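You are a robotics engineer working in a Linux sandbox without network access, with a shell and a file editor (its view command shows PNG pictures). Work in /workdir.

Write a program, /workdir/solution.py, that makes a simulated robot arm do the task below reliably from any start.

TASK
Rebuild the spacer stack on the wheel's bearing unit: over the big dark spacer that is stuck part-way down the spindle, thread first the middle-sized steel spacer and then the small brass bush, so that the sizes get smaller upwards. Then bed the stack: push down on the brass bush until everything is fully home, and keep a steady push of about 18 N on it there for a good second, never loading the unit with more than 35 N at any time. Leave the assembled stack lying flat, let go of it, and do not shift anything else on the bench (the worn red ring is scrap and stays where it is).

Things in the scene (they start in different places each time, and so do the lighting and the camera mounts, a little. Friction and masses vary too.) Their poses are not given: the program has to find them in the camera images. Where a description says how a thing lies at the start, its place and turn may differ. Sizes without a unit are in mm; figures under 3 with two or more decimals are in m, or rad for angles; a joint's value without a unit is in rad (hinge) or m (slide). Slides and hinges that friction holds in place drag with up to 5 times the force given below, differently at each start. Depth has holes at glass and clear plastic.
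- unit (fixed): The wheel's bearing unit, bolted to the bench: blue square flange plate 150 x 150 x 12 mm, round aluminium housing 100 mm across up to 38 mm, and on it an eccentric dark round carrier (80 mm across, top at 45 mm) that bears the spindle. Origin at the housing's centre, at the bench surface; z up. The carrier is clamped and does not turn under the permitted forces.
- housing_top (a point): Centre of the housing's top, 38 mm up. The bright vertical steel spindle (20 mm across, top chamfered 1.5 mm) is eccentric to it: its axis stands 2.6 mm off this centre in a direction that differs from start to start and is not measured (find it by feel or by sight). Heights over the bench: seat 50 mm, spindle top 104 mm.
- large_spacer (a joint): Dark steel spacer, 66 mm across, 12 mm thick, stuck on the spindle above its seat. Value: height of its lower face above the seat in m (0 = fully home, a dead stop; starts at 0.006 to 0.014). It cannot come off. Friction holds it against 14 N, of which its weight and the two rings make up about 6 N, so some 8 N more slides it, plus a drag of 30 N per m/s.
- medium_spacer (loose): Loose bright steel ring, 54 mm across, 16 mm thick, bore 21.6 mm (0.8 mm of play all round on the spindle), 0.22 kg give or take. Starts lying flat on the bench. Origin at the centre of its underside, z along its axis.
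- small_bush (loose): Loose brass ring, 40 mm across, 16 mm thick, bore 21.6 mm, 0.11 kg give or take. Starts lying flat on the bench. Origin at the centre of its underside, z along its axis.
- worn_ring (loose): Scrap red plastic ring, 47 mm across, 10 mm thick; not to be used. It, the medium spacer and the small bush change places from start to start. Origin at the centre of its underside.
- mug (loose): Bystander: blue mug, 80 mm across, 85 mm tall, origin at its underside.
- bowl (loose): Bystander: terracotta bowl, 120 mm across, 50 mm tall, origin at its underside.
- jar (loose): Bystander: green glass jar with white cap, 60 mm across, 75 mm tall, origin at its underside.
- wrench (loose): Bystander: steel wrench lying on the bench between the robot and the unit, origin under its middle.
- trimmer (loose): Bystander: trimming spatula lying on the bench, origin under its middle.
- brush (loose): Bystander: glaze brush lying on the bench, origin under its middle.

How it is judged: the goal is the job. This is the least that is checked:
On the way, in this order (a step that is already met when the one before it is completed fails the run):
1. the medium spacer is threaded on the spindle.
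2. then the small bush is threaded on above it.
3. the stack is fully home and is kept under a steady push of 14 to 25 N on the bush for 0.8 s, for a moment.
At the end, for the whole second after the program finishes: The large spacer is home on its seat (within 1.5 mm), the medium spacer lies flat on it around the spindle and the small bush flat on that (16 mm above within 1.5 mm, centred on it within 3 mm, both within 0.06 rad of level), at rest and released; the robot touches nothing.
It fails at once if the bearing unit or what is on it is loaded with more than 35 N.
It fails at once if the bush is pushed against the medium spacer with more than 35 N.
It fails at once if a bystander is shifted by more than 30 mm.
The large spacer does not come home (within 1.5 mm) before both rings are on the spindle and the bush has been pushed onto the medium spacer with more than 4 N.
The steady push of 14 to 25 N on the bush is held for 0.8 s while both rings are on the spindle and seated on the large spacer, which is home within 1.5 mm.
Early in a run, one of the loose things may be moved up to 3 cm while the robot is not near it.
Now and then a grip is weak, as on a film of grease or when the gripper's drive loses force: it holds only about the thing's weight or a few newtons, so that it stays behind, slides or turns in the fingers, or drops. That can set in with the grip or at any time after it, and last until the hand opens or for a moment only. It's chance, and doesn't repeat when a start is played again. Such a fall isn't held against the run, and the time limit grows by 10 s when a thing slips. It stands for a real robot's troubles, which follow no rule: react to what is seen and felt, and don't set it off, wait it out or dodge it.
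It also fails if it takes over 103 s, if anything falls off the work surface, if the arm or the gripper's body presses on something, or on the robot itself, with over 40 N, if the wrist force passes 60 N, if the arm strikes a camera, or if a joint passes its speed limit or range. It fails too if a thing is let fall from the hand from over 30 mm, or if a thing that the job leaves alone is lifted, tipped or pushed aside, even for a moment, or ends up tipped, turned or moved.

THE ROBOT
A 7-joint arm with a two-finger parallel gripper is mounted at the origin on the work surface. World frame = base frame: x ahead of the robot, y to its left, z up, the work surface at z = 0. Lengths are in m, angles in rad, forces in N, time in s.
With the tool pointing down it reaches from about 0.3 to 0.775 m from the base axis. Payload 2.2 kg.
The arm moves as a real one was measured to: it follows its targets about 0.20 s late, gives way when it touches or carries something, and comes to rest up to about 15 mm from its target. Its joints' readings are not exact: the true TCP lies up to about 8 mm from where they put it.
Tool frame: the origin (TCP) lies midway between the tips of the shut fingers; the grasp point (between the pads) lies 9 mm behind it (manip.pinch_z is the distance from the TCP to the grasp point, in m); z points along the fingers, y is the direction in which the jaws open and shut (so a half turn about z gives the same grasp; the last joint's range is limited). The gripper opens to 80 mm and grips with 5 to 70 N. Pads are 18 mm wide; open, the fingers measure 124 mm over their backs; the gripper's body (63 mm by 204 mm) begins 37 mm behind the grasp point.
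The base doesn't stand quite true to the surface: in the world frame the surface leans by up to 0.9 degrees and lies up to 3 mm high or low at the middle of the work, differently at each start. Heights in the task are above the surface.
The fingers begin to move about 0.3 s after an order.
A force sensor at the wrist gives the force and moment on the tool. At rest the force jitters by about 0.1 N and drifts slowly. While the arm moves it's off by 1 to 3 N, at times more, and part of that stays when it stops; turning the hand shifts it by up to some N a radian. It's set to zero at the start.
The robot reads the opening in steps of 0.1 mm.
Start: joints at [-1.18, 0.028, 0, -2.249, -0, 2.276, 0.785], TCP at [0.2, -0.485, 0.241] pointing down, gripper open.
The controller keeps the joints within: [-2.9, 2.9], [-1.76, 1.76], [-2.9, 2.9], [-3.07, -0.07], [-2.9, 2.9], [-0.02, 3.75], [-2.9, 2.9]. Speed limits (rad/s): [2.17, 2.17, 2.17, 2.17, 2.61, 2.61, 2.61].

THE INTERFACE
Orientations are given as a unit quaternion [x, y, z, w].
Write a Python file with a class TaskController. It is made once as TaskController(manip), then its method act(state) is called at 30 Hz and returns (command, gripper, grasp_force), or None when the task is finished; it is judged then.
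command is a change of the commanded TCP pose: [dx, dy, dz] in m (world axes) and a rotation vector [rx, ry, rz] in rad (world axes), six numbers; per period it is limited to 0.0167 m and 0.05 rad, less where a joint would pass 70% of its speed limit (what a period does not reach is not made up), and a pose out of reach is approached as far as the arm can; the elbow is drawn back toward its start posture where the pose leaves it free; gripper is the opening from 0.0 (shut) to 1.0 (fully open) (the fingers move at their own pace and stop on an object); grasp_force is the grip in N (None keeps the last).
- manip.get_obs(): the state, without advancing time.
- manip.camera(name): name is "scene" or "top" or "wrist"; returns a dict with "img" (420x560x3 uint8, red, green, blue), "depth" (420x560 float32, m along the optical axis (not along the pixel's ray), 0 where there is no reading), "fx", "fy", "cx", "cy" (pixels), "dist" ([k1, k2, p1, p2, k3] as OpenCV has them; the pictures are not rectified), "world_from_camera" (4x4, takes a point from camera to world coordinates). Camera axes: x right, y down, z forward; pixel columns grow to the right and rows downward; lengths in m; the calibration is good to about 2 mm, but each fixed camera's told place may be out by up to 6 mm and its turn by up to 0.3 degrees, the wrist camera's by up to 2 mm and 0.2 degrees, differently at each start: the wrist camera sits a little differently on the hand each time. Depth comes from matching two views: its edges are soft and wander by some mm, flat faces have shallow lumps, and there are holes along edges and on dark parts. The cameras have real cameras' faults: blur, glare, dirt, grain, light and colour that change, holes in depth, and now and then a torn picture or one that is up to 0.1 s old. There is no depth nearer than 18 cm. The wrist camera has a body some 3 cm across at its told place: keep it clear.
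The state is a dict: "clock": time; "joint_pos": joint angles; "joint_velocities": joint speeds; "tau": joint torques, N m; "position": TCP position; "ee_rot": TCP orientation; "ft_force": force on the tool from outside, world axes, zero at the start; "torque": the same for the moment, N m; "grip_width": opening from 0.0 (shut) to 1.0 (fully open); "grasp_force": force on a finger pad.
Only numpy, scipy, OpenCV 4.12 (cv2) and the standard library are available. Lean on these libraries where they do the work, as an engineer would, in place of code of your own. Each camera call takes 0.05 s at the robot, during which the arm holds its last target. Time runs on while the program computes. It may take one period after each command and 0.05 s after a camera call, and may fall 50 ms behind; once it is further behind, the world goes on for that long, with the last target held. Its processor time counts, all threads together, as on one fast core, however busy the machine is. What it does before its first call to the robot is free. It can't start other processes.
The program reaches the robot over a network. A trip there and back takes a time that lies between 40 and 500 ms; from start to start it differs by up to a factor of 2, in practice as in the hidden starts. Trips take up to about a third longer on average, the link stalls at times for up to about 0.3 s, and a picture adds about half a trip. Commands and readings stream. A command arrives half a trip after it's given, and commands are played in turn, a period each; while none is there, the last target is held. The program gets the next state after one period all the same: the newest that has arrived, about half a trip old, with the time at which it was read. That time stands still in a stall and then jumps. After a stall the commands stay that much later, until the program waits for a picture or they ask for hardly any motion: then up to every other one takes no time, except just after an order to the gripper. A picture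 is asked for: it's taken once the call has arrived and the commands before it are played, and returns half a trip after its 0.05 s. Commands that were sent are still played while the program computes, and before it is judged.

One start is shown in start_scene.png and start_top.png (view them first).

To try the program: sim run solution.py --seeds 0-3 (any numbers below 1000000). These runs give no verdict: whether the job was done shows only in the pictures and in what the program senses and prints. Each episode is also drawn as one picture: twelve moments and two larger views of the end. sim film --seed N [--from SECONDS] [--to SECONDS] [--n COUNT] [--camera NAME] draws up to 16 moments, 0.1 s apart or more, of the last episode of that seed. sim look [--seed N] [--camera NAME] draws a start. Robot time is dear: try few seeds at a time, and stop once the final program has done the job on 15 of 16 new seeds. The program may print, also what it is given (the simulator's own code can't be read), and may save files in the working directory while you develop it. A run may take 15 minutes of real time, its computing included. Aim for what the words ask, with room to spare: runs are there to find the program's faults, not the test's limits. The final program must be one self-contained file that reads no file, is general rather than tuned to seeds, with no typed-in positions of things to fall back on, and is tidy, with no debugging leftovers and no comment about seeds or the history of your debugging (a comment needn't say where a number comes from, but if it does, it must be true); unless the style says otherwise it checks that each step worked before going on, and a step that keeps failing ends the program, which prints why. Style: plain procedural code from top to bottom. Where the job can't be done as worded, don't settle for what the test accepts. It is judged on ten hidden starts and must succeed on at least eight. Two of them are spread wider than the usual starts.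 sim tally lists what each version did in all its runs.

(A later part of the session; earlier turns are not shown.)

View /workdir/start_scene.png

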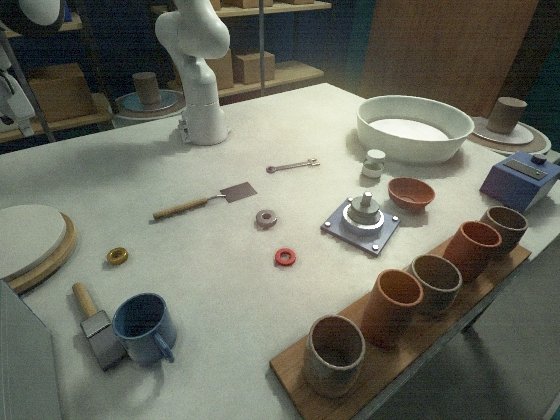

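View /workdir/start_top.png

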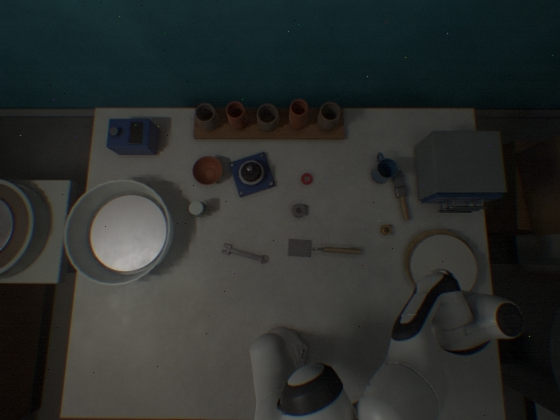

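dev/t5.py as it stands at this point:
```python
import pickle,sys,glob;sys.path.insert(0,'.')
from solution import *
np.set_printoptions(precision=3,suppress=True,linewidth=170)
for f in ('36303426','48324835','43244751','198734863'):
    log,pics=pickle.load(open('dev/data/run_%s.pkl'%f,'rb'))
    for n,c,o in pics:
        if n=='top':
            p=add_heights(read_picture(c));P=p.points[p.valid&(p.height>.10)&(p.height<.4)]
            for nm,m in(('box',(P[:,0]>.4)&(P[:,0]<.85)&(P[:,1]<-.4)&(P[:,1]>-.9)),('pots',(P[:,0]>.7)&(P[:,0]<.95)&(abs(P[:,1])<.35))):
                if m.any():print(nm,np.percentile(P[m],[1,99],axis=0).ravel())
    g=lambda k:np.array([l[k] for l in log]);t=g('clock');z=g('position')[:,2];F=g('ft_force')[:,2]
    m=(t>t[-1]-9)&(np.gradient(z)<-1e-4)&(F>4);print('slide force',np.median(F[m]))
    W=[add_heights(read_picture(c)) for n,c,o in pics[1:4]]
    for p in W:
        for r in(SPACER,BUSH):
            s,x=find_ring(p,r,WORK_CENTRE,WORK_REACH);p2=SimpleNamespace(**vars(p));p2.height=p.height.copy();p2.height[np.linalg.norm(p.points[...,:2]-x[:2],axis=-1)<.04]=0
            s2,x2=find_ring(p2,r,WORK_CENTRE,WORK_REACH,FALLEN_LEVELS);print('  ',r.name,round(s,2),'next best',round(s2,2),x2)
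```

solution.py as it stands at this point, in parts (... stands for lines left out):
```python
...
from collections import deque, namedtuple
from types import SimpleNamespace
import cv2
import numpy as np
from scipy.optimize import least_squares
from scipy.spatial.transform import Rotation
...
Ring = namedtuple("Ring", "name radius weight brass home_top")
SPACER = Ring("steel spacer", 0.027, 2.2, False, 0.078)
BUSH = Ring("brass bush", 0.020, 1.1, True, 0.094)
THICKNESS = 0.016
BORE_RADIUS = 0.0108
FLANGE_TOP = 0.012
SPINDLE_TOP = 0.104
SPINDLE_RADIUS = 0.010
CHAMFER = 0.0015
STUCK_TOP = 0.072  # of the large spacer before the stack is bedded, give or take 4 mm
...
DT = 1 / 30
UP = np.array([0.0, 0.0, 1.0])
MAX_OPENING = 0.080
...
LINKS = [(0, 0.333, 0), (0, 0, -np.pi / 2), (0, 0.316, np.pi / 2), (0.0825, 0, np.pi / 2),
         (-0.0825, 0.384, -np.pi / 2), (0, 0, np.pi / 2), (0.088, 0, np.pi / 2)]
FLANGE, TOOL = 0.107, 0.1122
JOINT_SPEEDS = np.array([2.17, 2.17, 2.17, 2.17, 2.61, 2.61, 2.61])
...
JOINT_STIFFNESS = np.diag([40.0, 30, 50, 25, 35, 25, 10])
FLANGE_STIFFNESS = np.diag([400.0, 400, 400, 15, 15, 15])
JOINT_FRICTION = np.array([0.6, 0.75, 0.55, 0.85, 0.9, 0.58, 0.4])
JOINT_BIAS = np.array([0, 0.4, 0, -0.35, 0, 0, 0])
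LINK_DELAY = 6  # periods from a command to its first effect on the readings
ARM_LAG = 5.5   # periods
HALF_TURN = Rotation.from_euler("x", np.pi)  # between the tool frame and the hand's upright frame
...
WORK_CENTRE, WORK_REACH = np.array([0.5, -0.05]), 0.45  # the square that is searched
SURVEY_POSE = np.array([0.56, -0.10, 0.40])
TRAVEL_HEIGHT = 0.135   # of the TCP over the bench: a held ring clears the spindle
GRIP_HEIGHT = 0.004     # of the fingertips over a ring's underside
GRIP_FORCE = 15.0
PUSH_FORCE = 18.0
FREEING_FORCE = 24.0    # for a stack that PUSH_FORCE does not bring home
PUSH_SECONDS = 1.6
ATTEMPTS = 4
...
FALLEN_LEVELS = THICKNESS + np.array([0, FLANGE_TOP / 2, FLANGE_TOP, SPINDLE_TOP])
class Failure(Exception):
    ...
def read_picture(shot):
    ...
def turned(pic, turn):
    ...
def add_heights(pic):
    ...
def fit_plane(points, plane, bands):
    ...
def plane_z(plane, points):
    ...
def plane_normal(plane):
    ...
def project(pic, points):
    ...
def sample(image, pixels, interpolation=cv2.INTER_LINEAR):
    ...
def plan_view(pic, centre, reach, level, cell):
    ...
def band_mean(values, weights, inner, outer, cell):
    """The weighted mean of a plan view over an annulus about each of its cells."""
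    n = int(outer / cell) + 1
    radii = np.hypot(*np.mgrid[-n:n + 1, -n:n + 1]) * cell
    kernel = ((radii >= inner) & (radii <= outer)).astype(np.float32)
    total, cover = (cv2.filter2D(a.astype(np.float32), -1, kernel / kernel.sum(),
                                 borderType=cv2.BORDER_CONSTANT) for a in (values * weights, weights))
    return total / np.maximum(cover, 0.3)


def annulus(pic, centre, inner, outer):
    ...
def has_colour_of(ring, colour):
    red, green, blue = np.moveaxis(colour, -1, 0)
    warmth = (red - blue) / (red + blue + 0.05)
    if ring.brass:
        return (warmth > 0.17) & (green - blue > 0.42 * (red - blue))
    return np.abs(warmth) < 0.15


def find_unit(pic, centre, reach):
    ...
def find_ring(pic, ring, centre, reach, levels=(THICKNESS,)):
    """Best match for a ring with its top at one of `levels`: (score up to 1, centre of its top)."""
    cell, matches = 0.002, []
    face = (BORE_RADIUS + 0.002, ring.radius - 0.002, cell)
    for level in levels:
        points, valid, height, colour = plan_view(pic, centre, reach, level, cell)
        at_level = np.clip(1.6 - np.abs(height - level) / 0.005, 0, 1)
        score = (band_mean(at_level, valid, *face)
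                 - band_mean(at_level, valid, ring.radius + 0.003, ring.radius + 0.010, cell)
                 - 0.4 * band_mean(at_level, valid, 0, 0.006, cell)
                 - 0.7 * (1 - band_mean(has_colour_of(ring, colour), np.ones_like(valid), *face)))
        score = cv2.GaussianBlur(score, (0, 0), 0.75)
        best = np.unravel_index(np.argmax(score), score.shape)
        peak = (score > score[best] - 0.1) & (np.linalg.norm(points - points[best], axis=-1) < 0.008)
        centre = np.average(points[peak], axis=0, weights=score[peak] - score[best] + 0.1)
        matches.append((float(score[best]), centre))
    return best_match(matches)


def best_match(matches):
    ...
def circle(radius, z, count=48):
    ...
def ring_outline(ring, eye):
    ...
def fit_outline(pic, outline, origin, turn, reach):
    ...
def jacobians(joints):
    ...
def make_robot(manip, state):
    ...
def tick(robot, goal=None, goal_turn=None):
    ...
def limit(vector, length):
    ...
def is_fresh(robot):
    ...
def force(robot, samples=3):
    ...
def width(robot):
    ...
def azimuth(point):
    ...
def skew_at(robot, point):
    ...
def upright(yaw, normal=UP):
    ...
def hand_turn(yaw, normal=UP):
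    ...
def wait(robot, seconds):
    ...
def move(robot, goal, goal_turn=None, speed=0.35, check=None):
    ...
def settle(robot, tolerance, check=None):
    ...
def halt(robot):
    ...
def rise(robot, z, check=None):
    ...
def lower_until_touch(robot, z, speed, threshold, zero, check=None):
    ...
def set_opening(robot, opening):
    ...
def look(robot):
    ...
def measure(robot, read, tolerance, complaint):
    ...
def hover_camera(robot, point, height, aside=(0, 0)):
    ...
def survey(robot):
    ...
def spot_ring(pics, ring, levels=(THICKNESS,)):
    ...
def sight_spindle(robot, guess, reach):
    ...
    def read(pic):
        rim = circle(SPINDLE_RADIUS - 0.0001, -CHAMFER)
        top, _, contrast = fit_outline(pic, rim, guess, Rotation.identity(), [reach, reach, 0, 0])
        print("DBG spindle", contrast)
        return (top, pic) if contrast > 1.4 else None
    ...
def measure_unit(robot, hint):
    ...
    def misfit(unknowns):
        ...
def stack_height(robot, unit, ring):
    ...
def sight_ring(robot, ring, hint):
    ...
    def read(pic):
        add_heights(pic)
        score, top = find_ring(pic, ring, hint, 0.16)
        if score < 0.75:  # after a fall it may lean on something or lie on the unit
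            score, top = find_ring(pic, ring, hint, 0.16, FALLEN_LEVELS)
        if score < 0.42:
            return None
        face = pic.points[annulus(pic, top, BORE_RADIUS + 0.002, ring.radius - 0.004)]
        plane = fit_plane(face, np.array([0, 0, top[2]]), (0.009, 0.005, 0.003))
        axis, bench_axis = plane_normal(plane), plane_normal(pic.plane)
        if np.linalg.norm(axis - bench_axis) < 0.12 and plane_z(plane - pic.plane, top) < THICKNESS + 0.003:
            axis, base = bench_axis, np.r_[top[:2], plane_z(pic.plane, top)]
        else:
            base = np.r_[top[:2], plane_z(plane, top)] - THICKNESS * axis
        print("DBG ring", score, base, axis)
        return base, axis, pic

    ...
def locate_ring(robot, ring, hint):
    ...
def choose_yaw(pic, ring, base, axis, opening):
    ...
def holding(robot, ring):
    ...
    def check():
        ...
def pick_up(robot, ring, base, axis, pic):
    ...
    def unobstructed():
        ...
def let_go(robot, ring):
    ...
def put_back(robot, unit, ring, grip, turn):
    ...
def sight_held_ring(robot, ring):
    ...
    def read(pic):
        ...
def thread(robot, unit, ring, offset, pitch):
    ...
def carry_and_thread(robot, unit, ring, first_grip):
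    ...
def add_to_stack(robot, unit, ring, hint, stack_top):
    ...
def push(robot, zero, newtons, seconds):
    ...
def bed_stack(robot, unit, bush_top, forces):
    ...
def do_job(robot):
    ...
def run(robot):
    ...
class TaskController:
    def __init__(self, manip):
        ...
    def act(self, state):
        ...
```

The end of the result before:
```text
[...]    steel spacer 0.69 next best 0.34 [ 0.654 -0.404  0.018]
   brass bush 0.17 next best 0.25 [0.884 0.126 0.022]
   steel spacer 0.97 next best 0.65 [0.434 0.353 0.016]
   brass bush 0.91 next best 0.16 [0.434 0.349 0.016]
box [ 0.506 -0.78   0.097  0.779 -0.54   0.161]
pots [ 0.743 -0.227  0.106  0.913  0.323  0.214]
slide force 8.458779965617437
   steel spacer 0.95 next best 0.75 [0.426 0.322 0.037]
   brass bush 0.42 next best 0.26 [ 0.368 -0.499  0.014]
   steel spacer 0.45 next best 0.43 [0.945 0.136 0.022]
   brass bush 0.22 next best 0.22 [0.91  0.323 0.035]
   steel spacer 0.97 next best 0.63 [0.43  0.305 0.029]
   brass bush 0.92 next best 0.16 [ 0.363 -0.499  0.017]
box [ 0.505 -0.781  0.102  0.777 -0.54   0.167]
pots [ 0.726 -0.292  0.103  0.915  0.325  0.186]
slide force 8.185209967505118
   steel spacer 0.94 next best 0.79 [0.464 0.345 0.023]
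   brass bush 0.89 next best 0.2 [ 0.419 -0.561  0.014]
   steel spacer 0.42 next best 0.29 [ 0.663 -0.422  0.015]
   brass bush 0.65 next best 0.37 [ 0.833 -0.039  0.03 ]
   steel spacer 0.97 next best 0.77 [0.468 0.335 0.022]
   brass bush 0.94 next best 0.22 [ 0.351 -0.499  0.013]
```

```bash
cd /workdir; python3 - <<'E'
s=open('solution.py').read()
def rep(a,b):
    global s
    assert s.count(a)==1,a
    s=s.replace(a,b)
rep('''        score = (band_mean(at_level, valid, *face)
''','''        # Nothing stands over a ring; the foot of a glass jar, which looks like one, has its cap.
        tall = pic.points[pic.valid & (pic.height > level + 0.025) & (pic.height < level + 0.1)]
        spans = [(points[0, 0, k] - cell / 2, points[-1, -1, k] + cell / 2) for k in (0, 1)]
        roofed = np.histogram2d(tall[:, 0], tall[:, 1], valid.shape, spans)[0] > 0
        everywhere = np.ones_like(valid)
        score = (band_mean(at_level, valid, *face)
                 - 2.0 * band_mean(roofed, everywhere, 0, ring.radius - 0.002, cell)
''')
rep("has_colour_of(ring, colour), np.ones_like(valid), *face","has_colour_of(ring, colour), everywhere, *face")
open('solution.py','w').write(s)
E
sed -i "s/if n=='top'/if n=='scene'/" dev/t5.py; python3 dev/t5.py; python3 - <<'E'
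import pickle,sys;sys.path.insert(0,'.')
from solution import *
ims=[]
for f in ('36303426','198734863'):
    log,pics=pickle.load(open('dev/data/run_%s.pkl'%f,'rb'))
    for k in (1,3):
        p=add_heights(read_picture(pics[k][1]));h=cv2.applyColorMap(np.clip(p.height/.12*255,0,255).astype('u1'),cv2.COLORMAP_JET);h[~p.valid]=0
        ims.append(np.vstack([p.img[...,::-1],h]))
cv2.imwrite('dev/v.png',np.hstack(ims))
E
```

View /workdir/dev/v.png

```text
box [ 0.558 -0.541  0.11   0.706 -0.538  0.143]
pots [ 0.836 -0.218  0.104  0.91   0.327  0.151]
slide force 9.09380438036636
   steel spacer 0.96 next best 0.42 [ 0.737 -0.442  0.024]
   brass bush 0.66 next best 0.2 [ 0.42  -0.558  0.04 ]
   steel spacer 0.31 next best 0.31 [ 0.718 -0.436  0.013]
   brass bush 0.28 next best 0.32 [ 0.819 -0.041  0.018]
   steel spacer 0.97 next best 0.69 [0.476 0.343 0.011]
   brass bush 0.92 next best 0.09 [ 0.373 -0.501  0.029]
box [ 0.559 -0.542  0.104  0.714 -0.537  0.163]
pots [ 0.844 -0.218  0.104  0.916  0.33   0.15 ]
slide force 8.626328898350561
   steel spacer 0.96 next best 0.28 [ 0.662 -0.405  0.02 ]
   brass bush 0.89 next best 0.19 [ 0.426 -0.558  0.033]
   steel spacer 0.69 next best 0.34 [ 0.654 -0.404  0.018]
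   brass bush 0.17 next best 0.25 [0.884 0.126 0.022]
   steel spacer 0.97 next best 0.65 [0.434 0.353 0.016]
   brass bush 0.91 next best 0.16 [0.434 0.349 0.016]
box [ 0.552 -0.542  0.099  0.706 -0.537  0.159]
pots [ 0.837 -0.218  0.105  0.908  0.33   0.153]
slide force 8.458779965617437
   steel spacer 0.95 next best 0.35 [0.426 0.321 0.037]
   brass bush 0.42 next best 0.15 [ 0.419 -0.555  0.026]
   steel spacer 0.45 next best 0.43 [0.945 0.136 0.022]
   brass bush 0.22 next best -0.0 [0.866 0.294 0.127]
   steel spacer 0.97 next best 0.31 [ 0.622 -0.414  0.023]
   brass bush 0.92 next best 0.11 [ 0.365 -0.495  0.023]
box [ 0.552 -0.555  0.097  0.74  -0.538  0.159]
pots [ 0.838 -0.218  0.101  0.91   0.331  0.148]
slide force 8.185209967505118
   steel spacer 0.94 next best 0.26 [ 0.655 -0.421  0.012]
   brass bush 0.89 next best 0.17 [ 0.422 -0.559  0.02 ]
   steel spacer 0.42 next best 0.29 [ 0.663 -0.422  0.015]
   brass bush 0.65 next best 0.34 [0.678 0.367 0.022]
   steel spacer 0.97 next best 0.77 [0.468 0.335 0.022]
   brass bush 0.94 next best 0.17 [ 0.525 -0.481  0.024]
```

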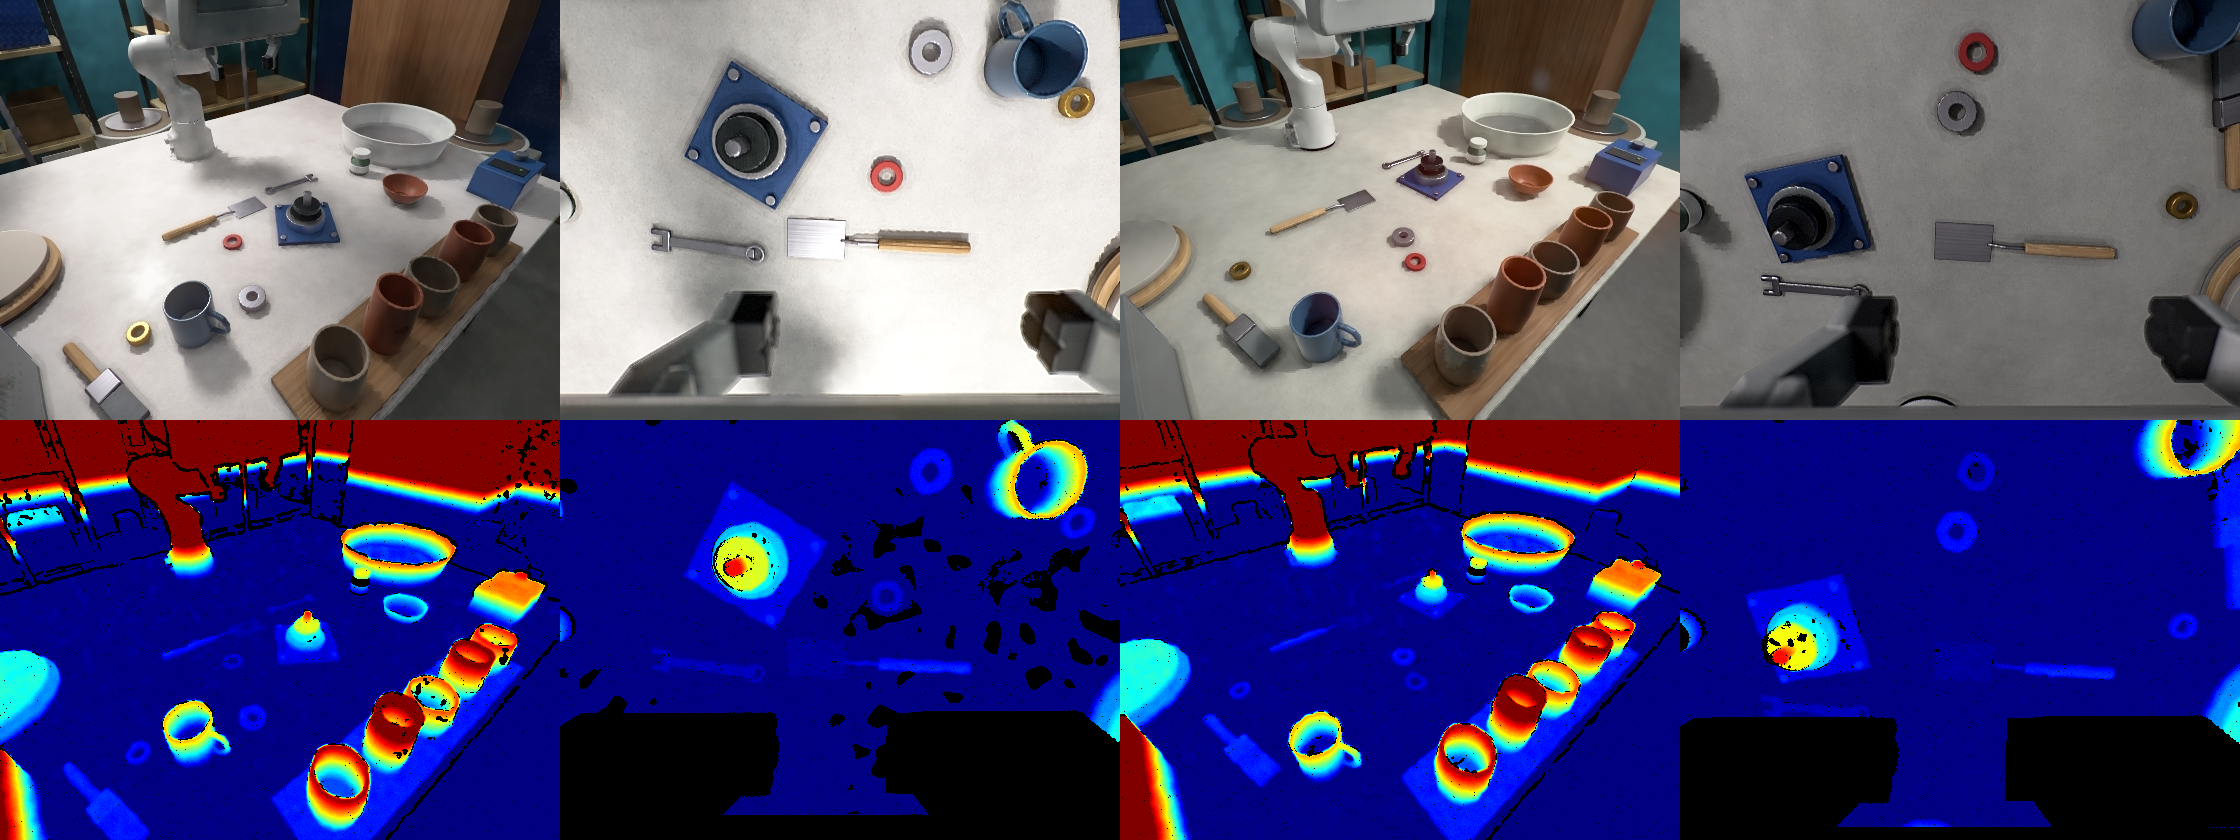

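```bash
cd /workdir; python3 - <<'E'
s=open('solution.py').read()
def rep(a,b):
    global s
    assert s.count(a)==1,a
    s=s.replace(a,b)
rep("np.maximum(cover, 0.3)","np.maximum(cover, 0.5)")
rep("    return np.abs(warmth) < 0.15","    return (np.abs(warmth) < 0.15) & (green > 0)  # what is outside the picture is black")
rep("if score < 0.42:","if score < 0.45:")
open('solution.py','w').write(s)
E
python3 dev/t5.py | grep spacer
cat > dev/inject.py <<'E'

_TC2=TaskController
class TaskController:
    """dev only: drops the ring once at a chosen distance from the spindle"""
    def __init__(s,m): s.c=_TC2(m);s.n=0;s.done=False;s.unit=None
    def act(s,st):
        o=s.c.act(st);r=s.c.c.robot
        if o is None: return o
        if r.load==WEIGHT and not s.done and _U and np.linalg.norm(r.goal[:2]-_U[0].top[:2])<DIST and r.goal[2]<_U[0].top[2]+ZMAX:
            s.done=True;s.n=9;s.w=st['grip_width']+.06;print('INJECT',st['clock'])
        if s.n>0: s.n-=1;return o[0],s.w,o[2]
        return o
_U=[];_mu=measure_unit
def measure_unit(*a):
    u=yield from _mu(*a);_U.append(u);return u
E
cat > dev/inj.sh <<'E'
cd /workdir; (cat solution.py dev/hook.py; echo "WEIGHT,DIST,ZMAX=$2"; cat dev/inject.py) > dev/try.py; sim run dev/try.py --seeds $1 | grep -v "DBG spindle"
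E
sh dev/inj.sh 10 2.2,.19,1; sh dev/inj.sh 11 1.1,.05,1; sh dev/inj.sh 12 2.2,.004,.02
```

```text
   steel spacer 0.96 next best 0.21 [ 0.603 -0.389  0.025]
   steel spacer 0.31 next best 0.31 [ 0.718 -0.436  0.013]
   steel spacer 0.97 next best 0.17 [0.47  0.312 0.017]
   steel spacer 0.96 next best 0.28 [ 0.662 -0.405  0.02 ]
   steel spacer 0.69 next best 0.34 [ 0.654 -0.404  0.018]
   steel spacer 0.97 next best 0.17 [ 0.314 -0.312  0.022]
   steel spacer 0.95 next best 0.34 [0.427 0.32  0.037]
   steel spacer 0.45 next best 0.4 [0.944 0.134 0.022]
   steel spacer 0.97 next best 0.31 [ 0.622 -0.414  0.023]
   steel spacer 0.94 next best 0.26 [ 0.655 -0.421  0.012]
   steel spacer 0.42 next best 0.29 [ 0.663 -0.422  0.015]
   steel spacer 0.97 next best 0.49 [ 0.06  -0.003 -0.   ]
seed 10: ran (69.6 s, 2.24 s of it while the program computed)
  peaks (forces smoothed over 0.04 s; joint_speed as a share of its limit): {'wrist_N': 20.22, 'joint_speed': 0.45}
  printed:
    dump 295871256
    DBG skew [ 0.0097  0.0212 -0.0129] [-0.0021  0.0002 -0.0028] [ 0.0391 -0.0202 -1.0881 -0.6455 -0.0171  0.6413  0.111 ] 9.6667
    DBG ring 0.967693567276001 [ 0.5667 -0.0328  0.0042] [ 0.0103 -0.0102  0.9999]
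    DBG ring 0.9657971262931824 [ 0.5663 -0.0328  0.0042] [ 0.0103 -0.0102  0.9999]
    DBG yaw 0.7421028015308191 0.028920034842966267
    DBG grip 0.05366757763975156 15.000108282838482 16.425
    INJECT 16.425
    Attempt failed: the steel spacer slipped out of the fingers.
    DBG ring 0.9801749587059021 [ 0.5659 -0.0313  0.0042] [ 0.0103 -0.0101  0.9999]
    DBG ring 0.9734696745872498 [ 0.5661 -0.0315  0.0042] [ 0.0103 -0.0101  0.9999]
    DBG yaw 0.7444159885460927 0.029324560199604128
    DBG grip 0.053527453416149076 15.000099855096778 24.525
    DBG held [ 0.4     0.9    -6.5625] 0.02 2.045425759815655 27.2583
    DBG held [ 0.4     0.9    -6.5625] 0.02 2.053774532702942 27.2583
    DBG entry False [ 0.1355  0.3134 -8.0792] [-0.1518  0.3042  0.5327] 31.1
    DBG seat True [  0.0336   0.2622 -33.3481] [-0.4184 -0.1696  3.0042] 34.3333
    DBG stack steel spacer [0.0842 0.0849 0.0856] 36.9
    DBG ring 0.9203834533691406 [ 0.4314 -0.2769  0.0041] [ 0.0085 -0.0104  0.9999]
    DBG ring 0.9316298961639404 [ 0.4315 -0.2768  0.004 ] [ 0.0086 -0.0104  0.9999]
    DBG yaw 0.02964481102742489 0.03
    DBG grip 0.0388144099378882 15.000199649948627 43.65
    DBG held [ 0.4     0.9    -6.5625] 0.02 1.9346347566370306 47.55
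    DBG held [ 0.4     0.9    -6.5625] 0.02 1.9158129526781014 47.55
    DBG entry False [ 0.2584 -0.5408 -8.0645] [-0.0333 -0.157  -0.2604] 51.325
    DBG seat True [  0.8069  -0.4465 -17.2261] [-0.2185  0.0144  2.9233] 52.8917
    DBG stack brass bush [0.1002 0.1009 0.1016] 55.3583
    DBG touch [ 0.3056 -0.1319 -0.0847] 59.6
    DBG pushed [ 0.0689 -0.0448 -7.7778] [-3.5068 -0.3595 18.532 ] 66.1
    DBG stack brass bush [0.093  0.0938 0.0945] 67.9667
    Done: the stack is bedded.
seed 10 drawn, picture: /workdir/pics/film_22_10.png
1 run
seed 11: ran (80.57 s, 4.87 s of it while the program computed)
  peaks (forces smoothed over 0.04 s; joint_speed as a share of its limit): {'wrist_N': 18.4, 'joint_speed': 0.55}
  printed:
    dump 217519609
    DBG skew [ 0.0158  0.0187 -0.0193] [-0.0016  0.0005 -0.002 ] [ 0.0236  0.0029 -0.8075 -0.4613 -0.0073  0.4638  0.0747] 9.175
    DBG ring 0.9735310077667236 [ 0.4474 -0.0669  0.0003] [-0.0112 -0.0015  0.9999]
    DBG ring 0.9715253114700317 [ 0.4476 -0.0669  0.0002] [-0.0111 -0.0015  0.9999]
    DBG yaw -0.048296697226382024 0.03
    DBG grip 0.052266335403726716 14.999340455979109 15.9833
    DBG held [-0.3    -0.8    -5.4375] -0.03 2.35347185061055 19.05
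    DBG held [-0.3    -0.8    -5.4375] -0.03 2.3505925620337904 19.05
    DBG entry False [ 0.8707 -0.1618 -7.3246] [1.3579 0.3011 0.0956] 22.9417
    DBG seat True [  1.1562  -0.0474 -26.5439] [-0.1425 -0.3286  2.8977] 25.575
    DBG stack steel spacer [0.0906 0.0913 0.092 ] 28.1083
    DBG ring 0.9385474920272827 [ 0.6078 -0.2384  0.0028] [-0.0129  0.0014  0.9999]
    DBG ring 0.9334352016448975 [ 0.6077 -0.2384  0.0028] [-0.0128  0.0012  0.9999]
    DBG yaw 1.4261867781317947 0.03
    DBG grip 0.039655155279503106 15.0010690894851 36.2833
    INJECT 38.7167
    DBG held [  1.6      2.1    -14.0625] -0.31 1.5947760984542247 39.4833
    DBG held [ -5.      -2.1    -11.0625] -0.16 1.439643571602702 39.4833
    DBG held [ -6.8     -2.8    -12.9375] -0.15000000000000002 1.4611007625967238 39.4833
    DBG held [ -4.8    -2.    -10.875] -0.17 1.4383726480250412 39.4833
    DBG stack brass bush [0.0904 0.0911 0.0918] 43.8667
    Attempt failed: the brass bush slipped out of the fingers.
    DBG ring 0.9311656355857849 [ 0.5418 -0.1357  0.0014] [-0.0121 -0.0007  0.9999]
    DBG ring 0.9418516159057617 [ 0.5421 -0.1355  0.0014] [-0.0121 -0.0006  0.9999]
    DBG yaw -0.044935048419076085 0.03
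    DBG grip 0.03951503105590063 14.999528399202973 55.7583
    DBG held [-0.7  -0.8  -6.75] -0.01 2.0949616795326396 58.6917
    DBG held [-0.6    -0.8    -6.5625] -0.01 2.1534769083042997 58.6917
    DBG entry False [ 0.0226 -0.3562 -8.1739] [ 0.2262  0.2604 -0.4437] 62.9417
    DBG seat True [  0.8808  -0.2746 -12.0528] [-0.7564 -0.2168  3.0157] 63.9417
    DBG stack brass bush [0.1063 0.107  0.1077] 66.3417
    DBG touch [-0.3531 -0.0598  5.124 ] 70.35
    DBG pushed [-0.572  -0.0781 -8.769 ] [-2.8998 -0.5591 17.3949] 77.1167
    DBG stack brass bush [0.0931 0.0938 0.0945] 78.8833
    Done: the stack is bedded.
seed 11 drawn, picture: /workdir/pics/film_23_11.png
1 run
seed 12: ran (42.91 s, 2.09 s of it while the program computed)
  peaks (forces smoothed over 0.04 s; joint_speed as a share of its limit): {'wrist_N': 3.07, 'joint_speed': 0.43}
  printed:
    dump 595512974
    DBG skew [ 0.0164  0.0192 -0.0169] [-0.0018  0.0007 -0.0004] [-0.0217  0.005   0.383   0.2214 -0.0068 -0.2188 -0.0288] 9.5917
    DBG ring 0.9747722744941711 [ 0.5598 -0.0839  0.0052] [-0.0165 -0.0044  0.9999]
    DBG ring 0.975360095500946 [ 0.5598 -0.0837  0.0052] [-0.0164 -0.0045  0.9999]
    DBG yaw -0.04842742223113228 0.03
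    DBG grip 0.05310708074534162 14.99957950632961 16.7083
    Attempt failed: the steel spacer slipped out of the fingers.
    DBG ring 0.9733986258506775 [ 0.561  -0.0848  0.0051] [-0.0163 -0.0046  0.9999]
    DBG ring 0.973529040813446 [ 0.561  -0.0852  0.0051] [-0.0162 -0.0047  0.9999]
    DBG yaw 0.049298648944872764 0.03
    DBG grip 0.052826832298136644 15.000143023207784 25.3083
    DBG held [-0.3    -0.4    -3.9375] 0.0 2.145080780468635 27.8083
    DBG held [-0.4   -0.3   -4.125] 0.01 1.9920804874864475 27.8083
    INJECT 28.95
    DBG stack steel spacer [0.0841 0.0848 0.0855] 32.6833
    DBG ring 0.943670928478241 [ 0.5992 -0.2544  0.0071] [-0.0183 -0.0015  0.9998]
    DBG ring 0.9403505921363831 [ 0.5996 -0.2543  0.0071] [-0.0185 -0.0015  0.9998]
    DBG yaw 0.1988442029240557 -0.006203105816912875
    Attempt failed: there is no room for the hand round the brass bush.
    DBG ring 0.9453568458557129 [ 0.5995 -0.2545  0.0074] [-0.0189 -0.0014  0.9998]
    DBG ring 0.9473571181297302 [ 0.5996 -0.2543  0.0074] [-0.0191 -0.0012  0.9998]
    DBG yaw 0.19888153493749594 -0.005797524744670067
    Attempt failed: there is no room for the hand round the brass bush.
    DBG ring 0.9492517709732056 [ 0.5988 -0.255   0.0077] [-0.0194 -0.0009  0.9998]
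    DBG ring 0.9489351511001587 [ 0.5989 -0.2551  0.0077] [-0.0193 -0.0011  0.9998]
    DBG yaw 0.19732760178574626 -0.004537556632256752
    Attempt failed: there is no room for the hand round the brass bush.
    DBG ring 0.9474639296531677 [ 0.5992 -0.2552  0.008 ] [-0.0196 -0.0007  0.9998]
    DBG ring 0.9254797101020813 [ 0.5993 -0.255   0.008 ] [-0.0195 -0.0007  0.9998]
    DBG yaw 0.1976867111040307 -0.005730195698685461
    Attempt failed: there is no room for the hand round the brass bush.
    Stopped: gave up after 4 attempts: there is no room for the hand round the brass bush.
seed 12 drawn, picture: /workdir/pics/film_24_12.png
1 run
```

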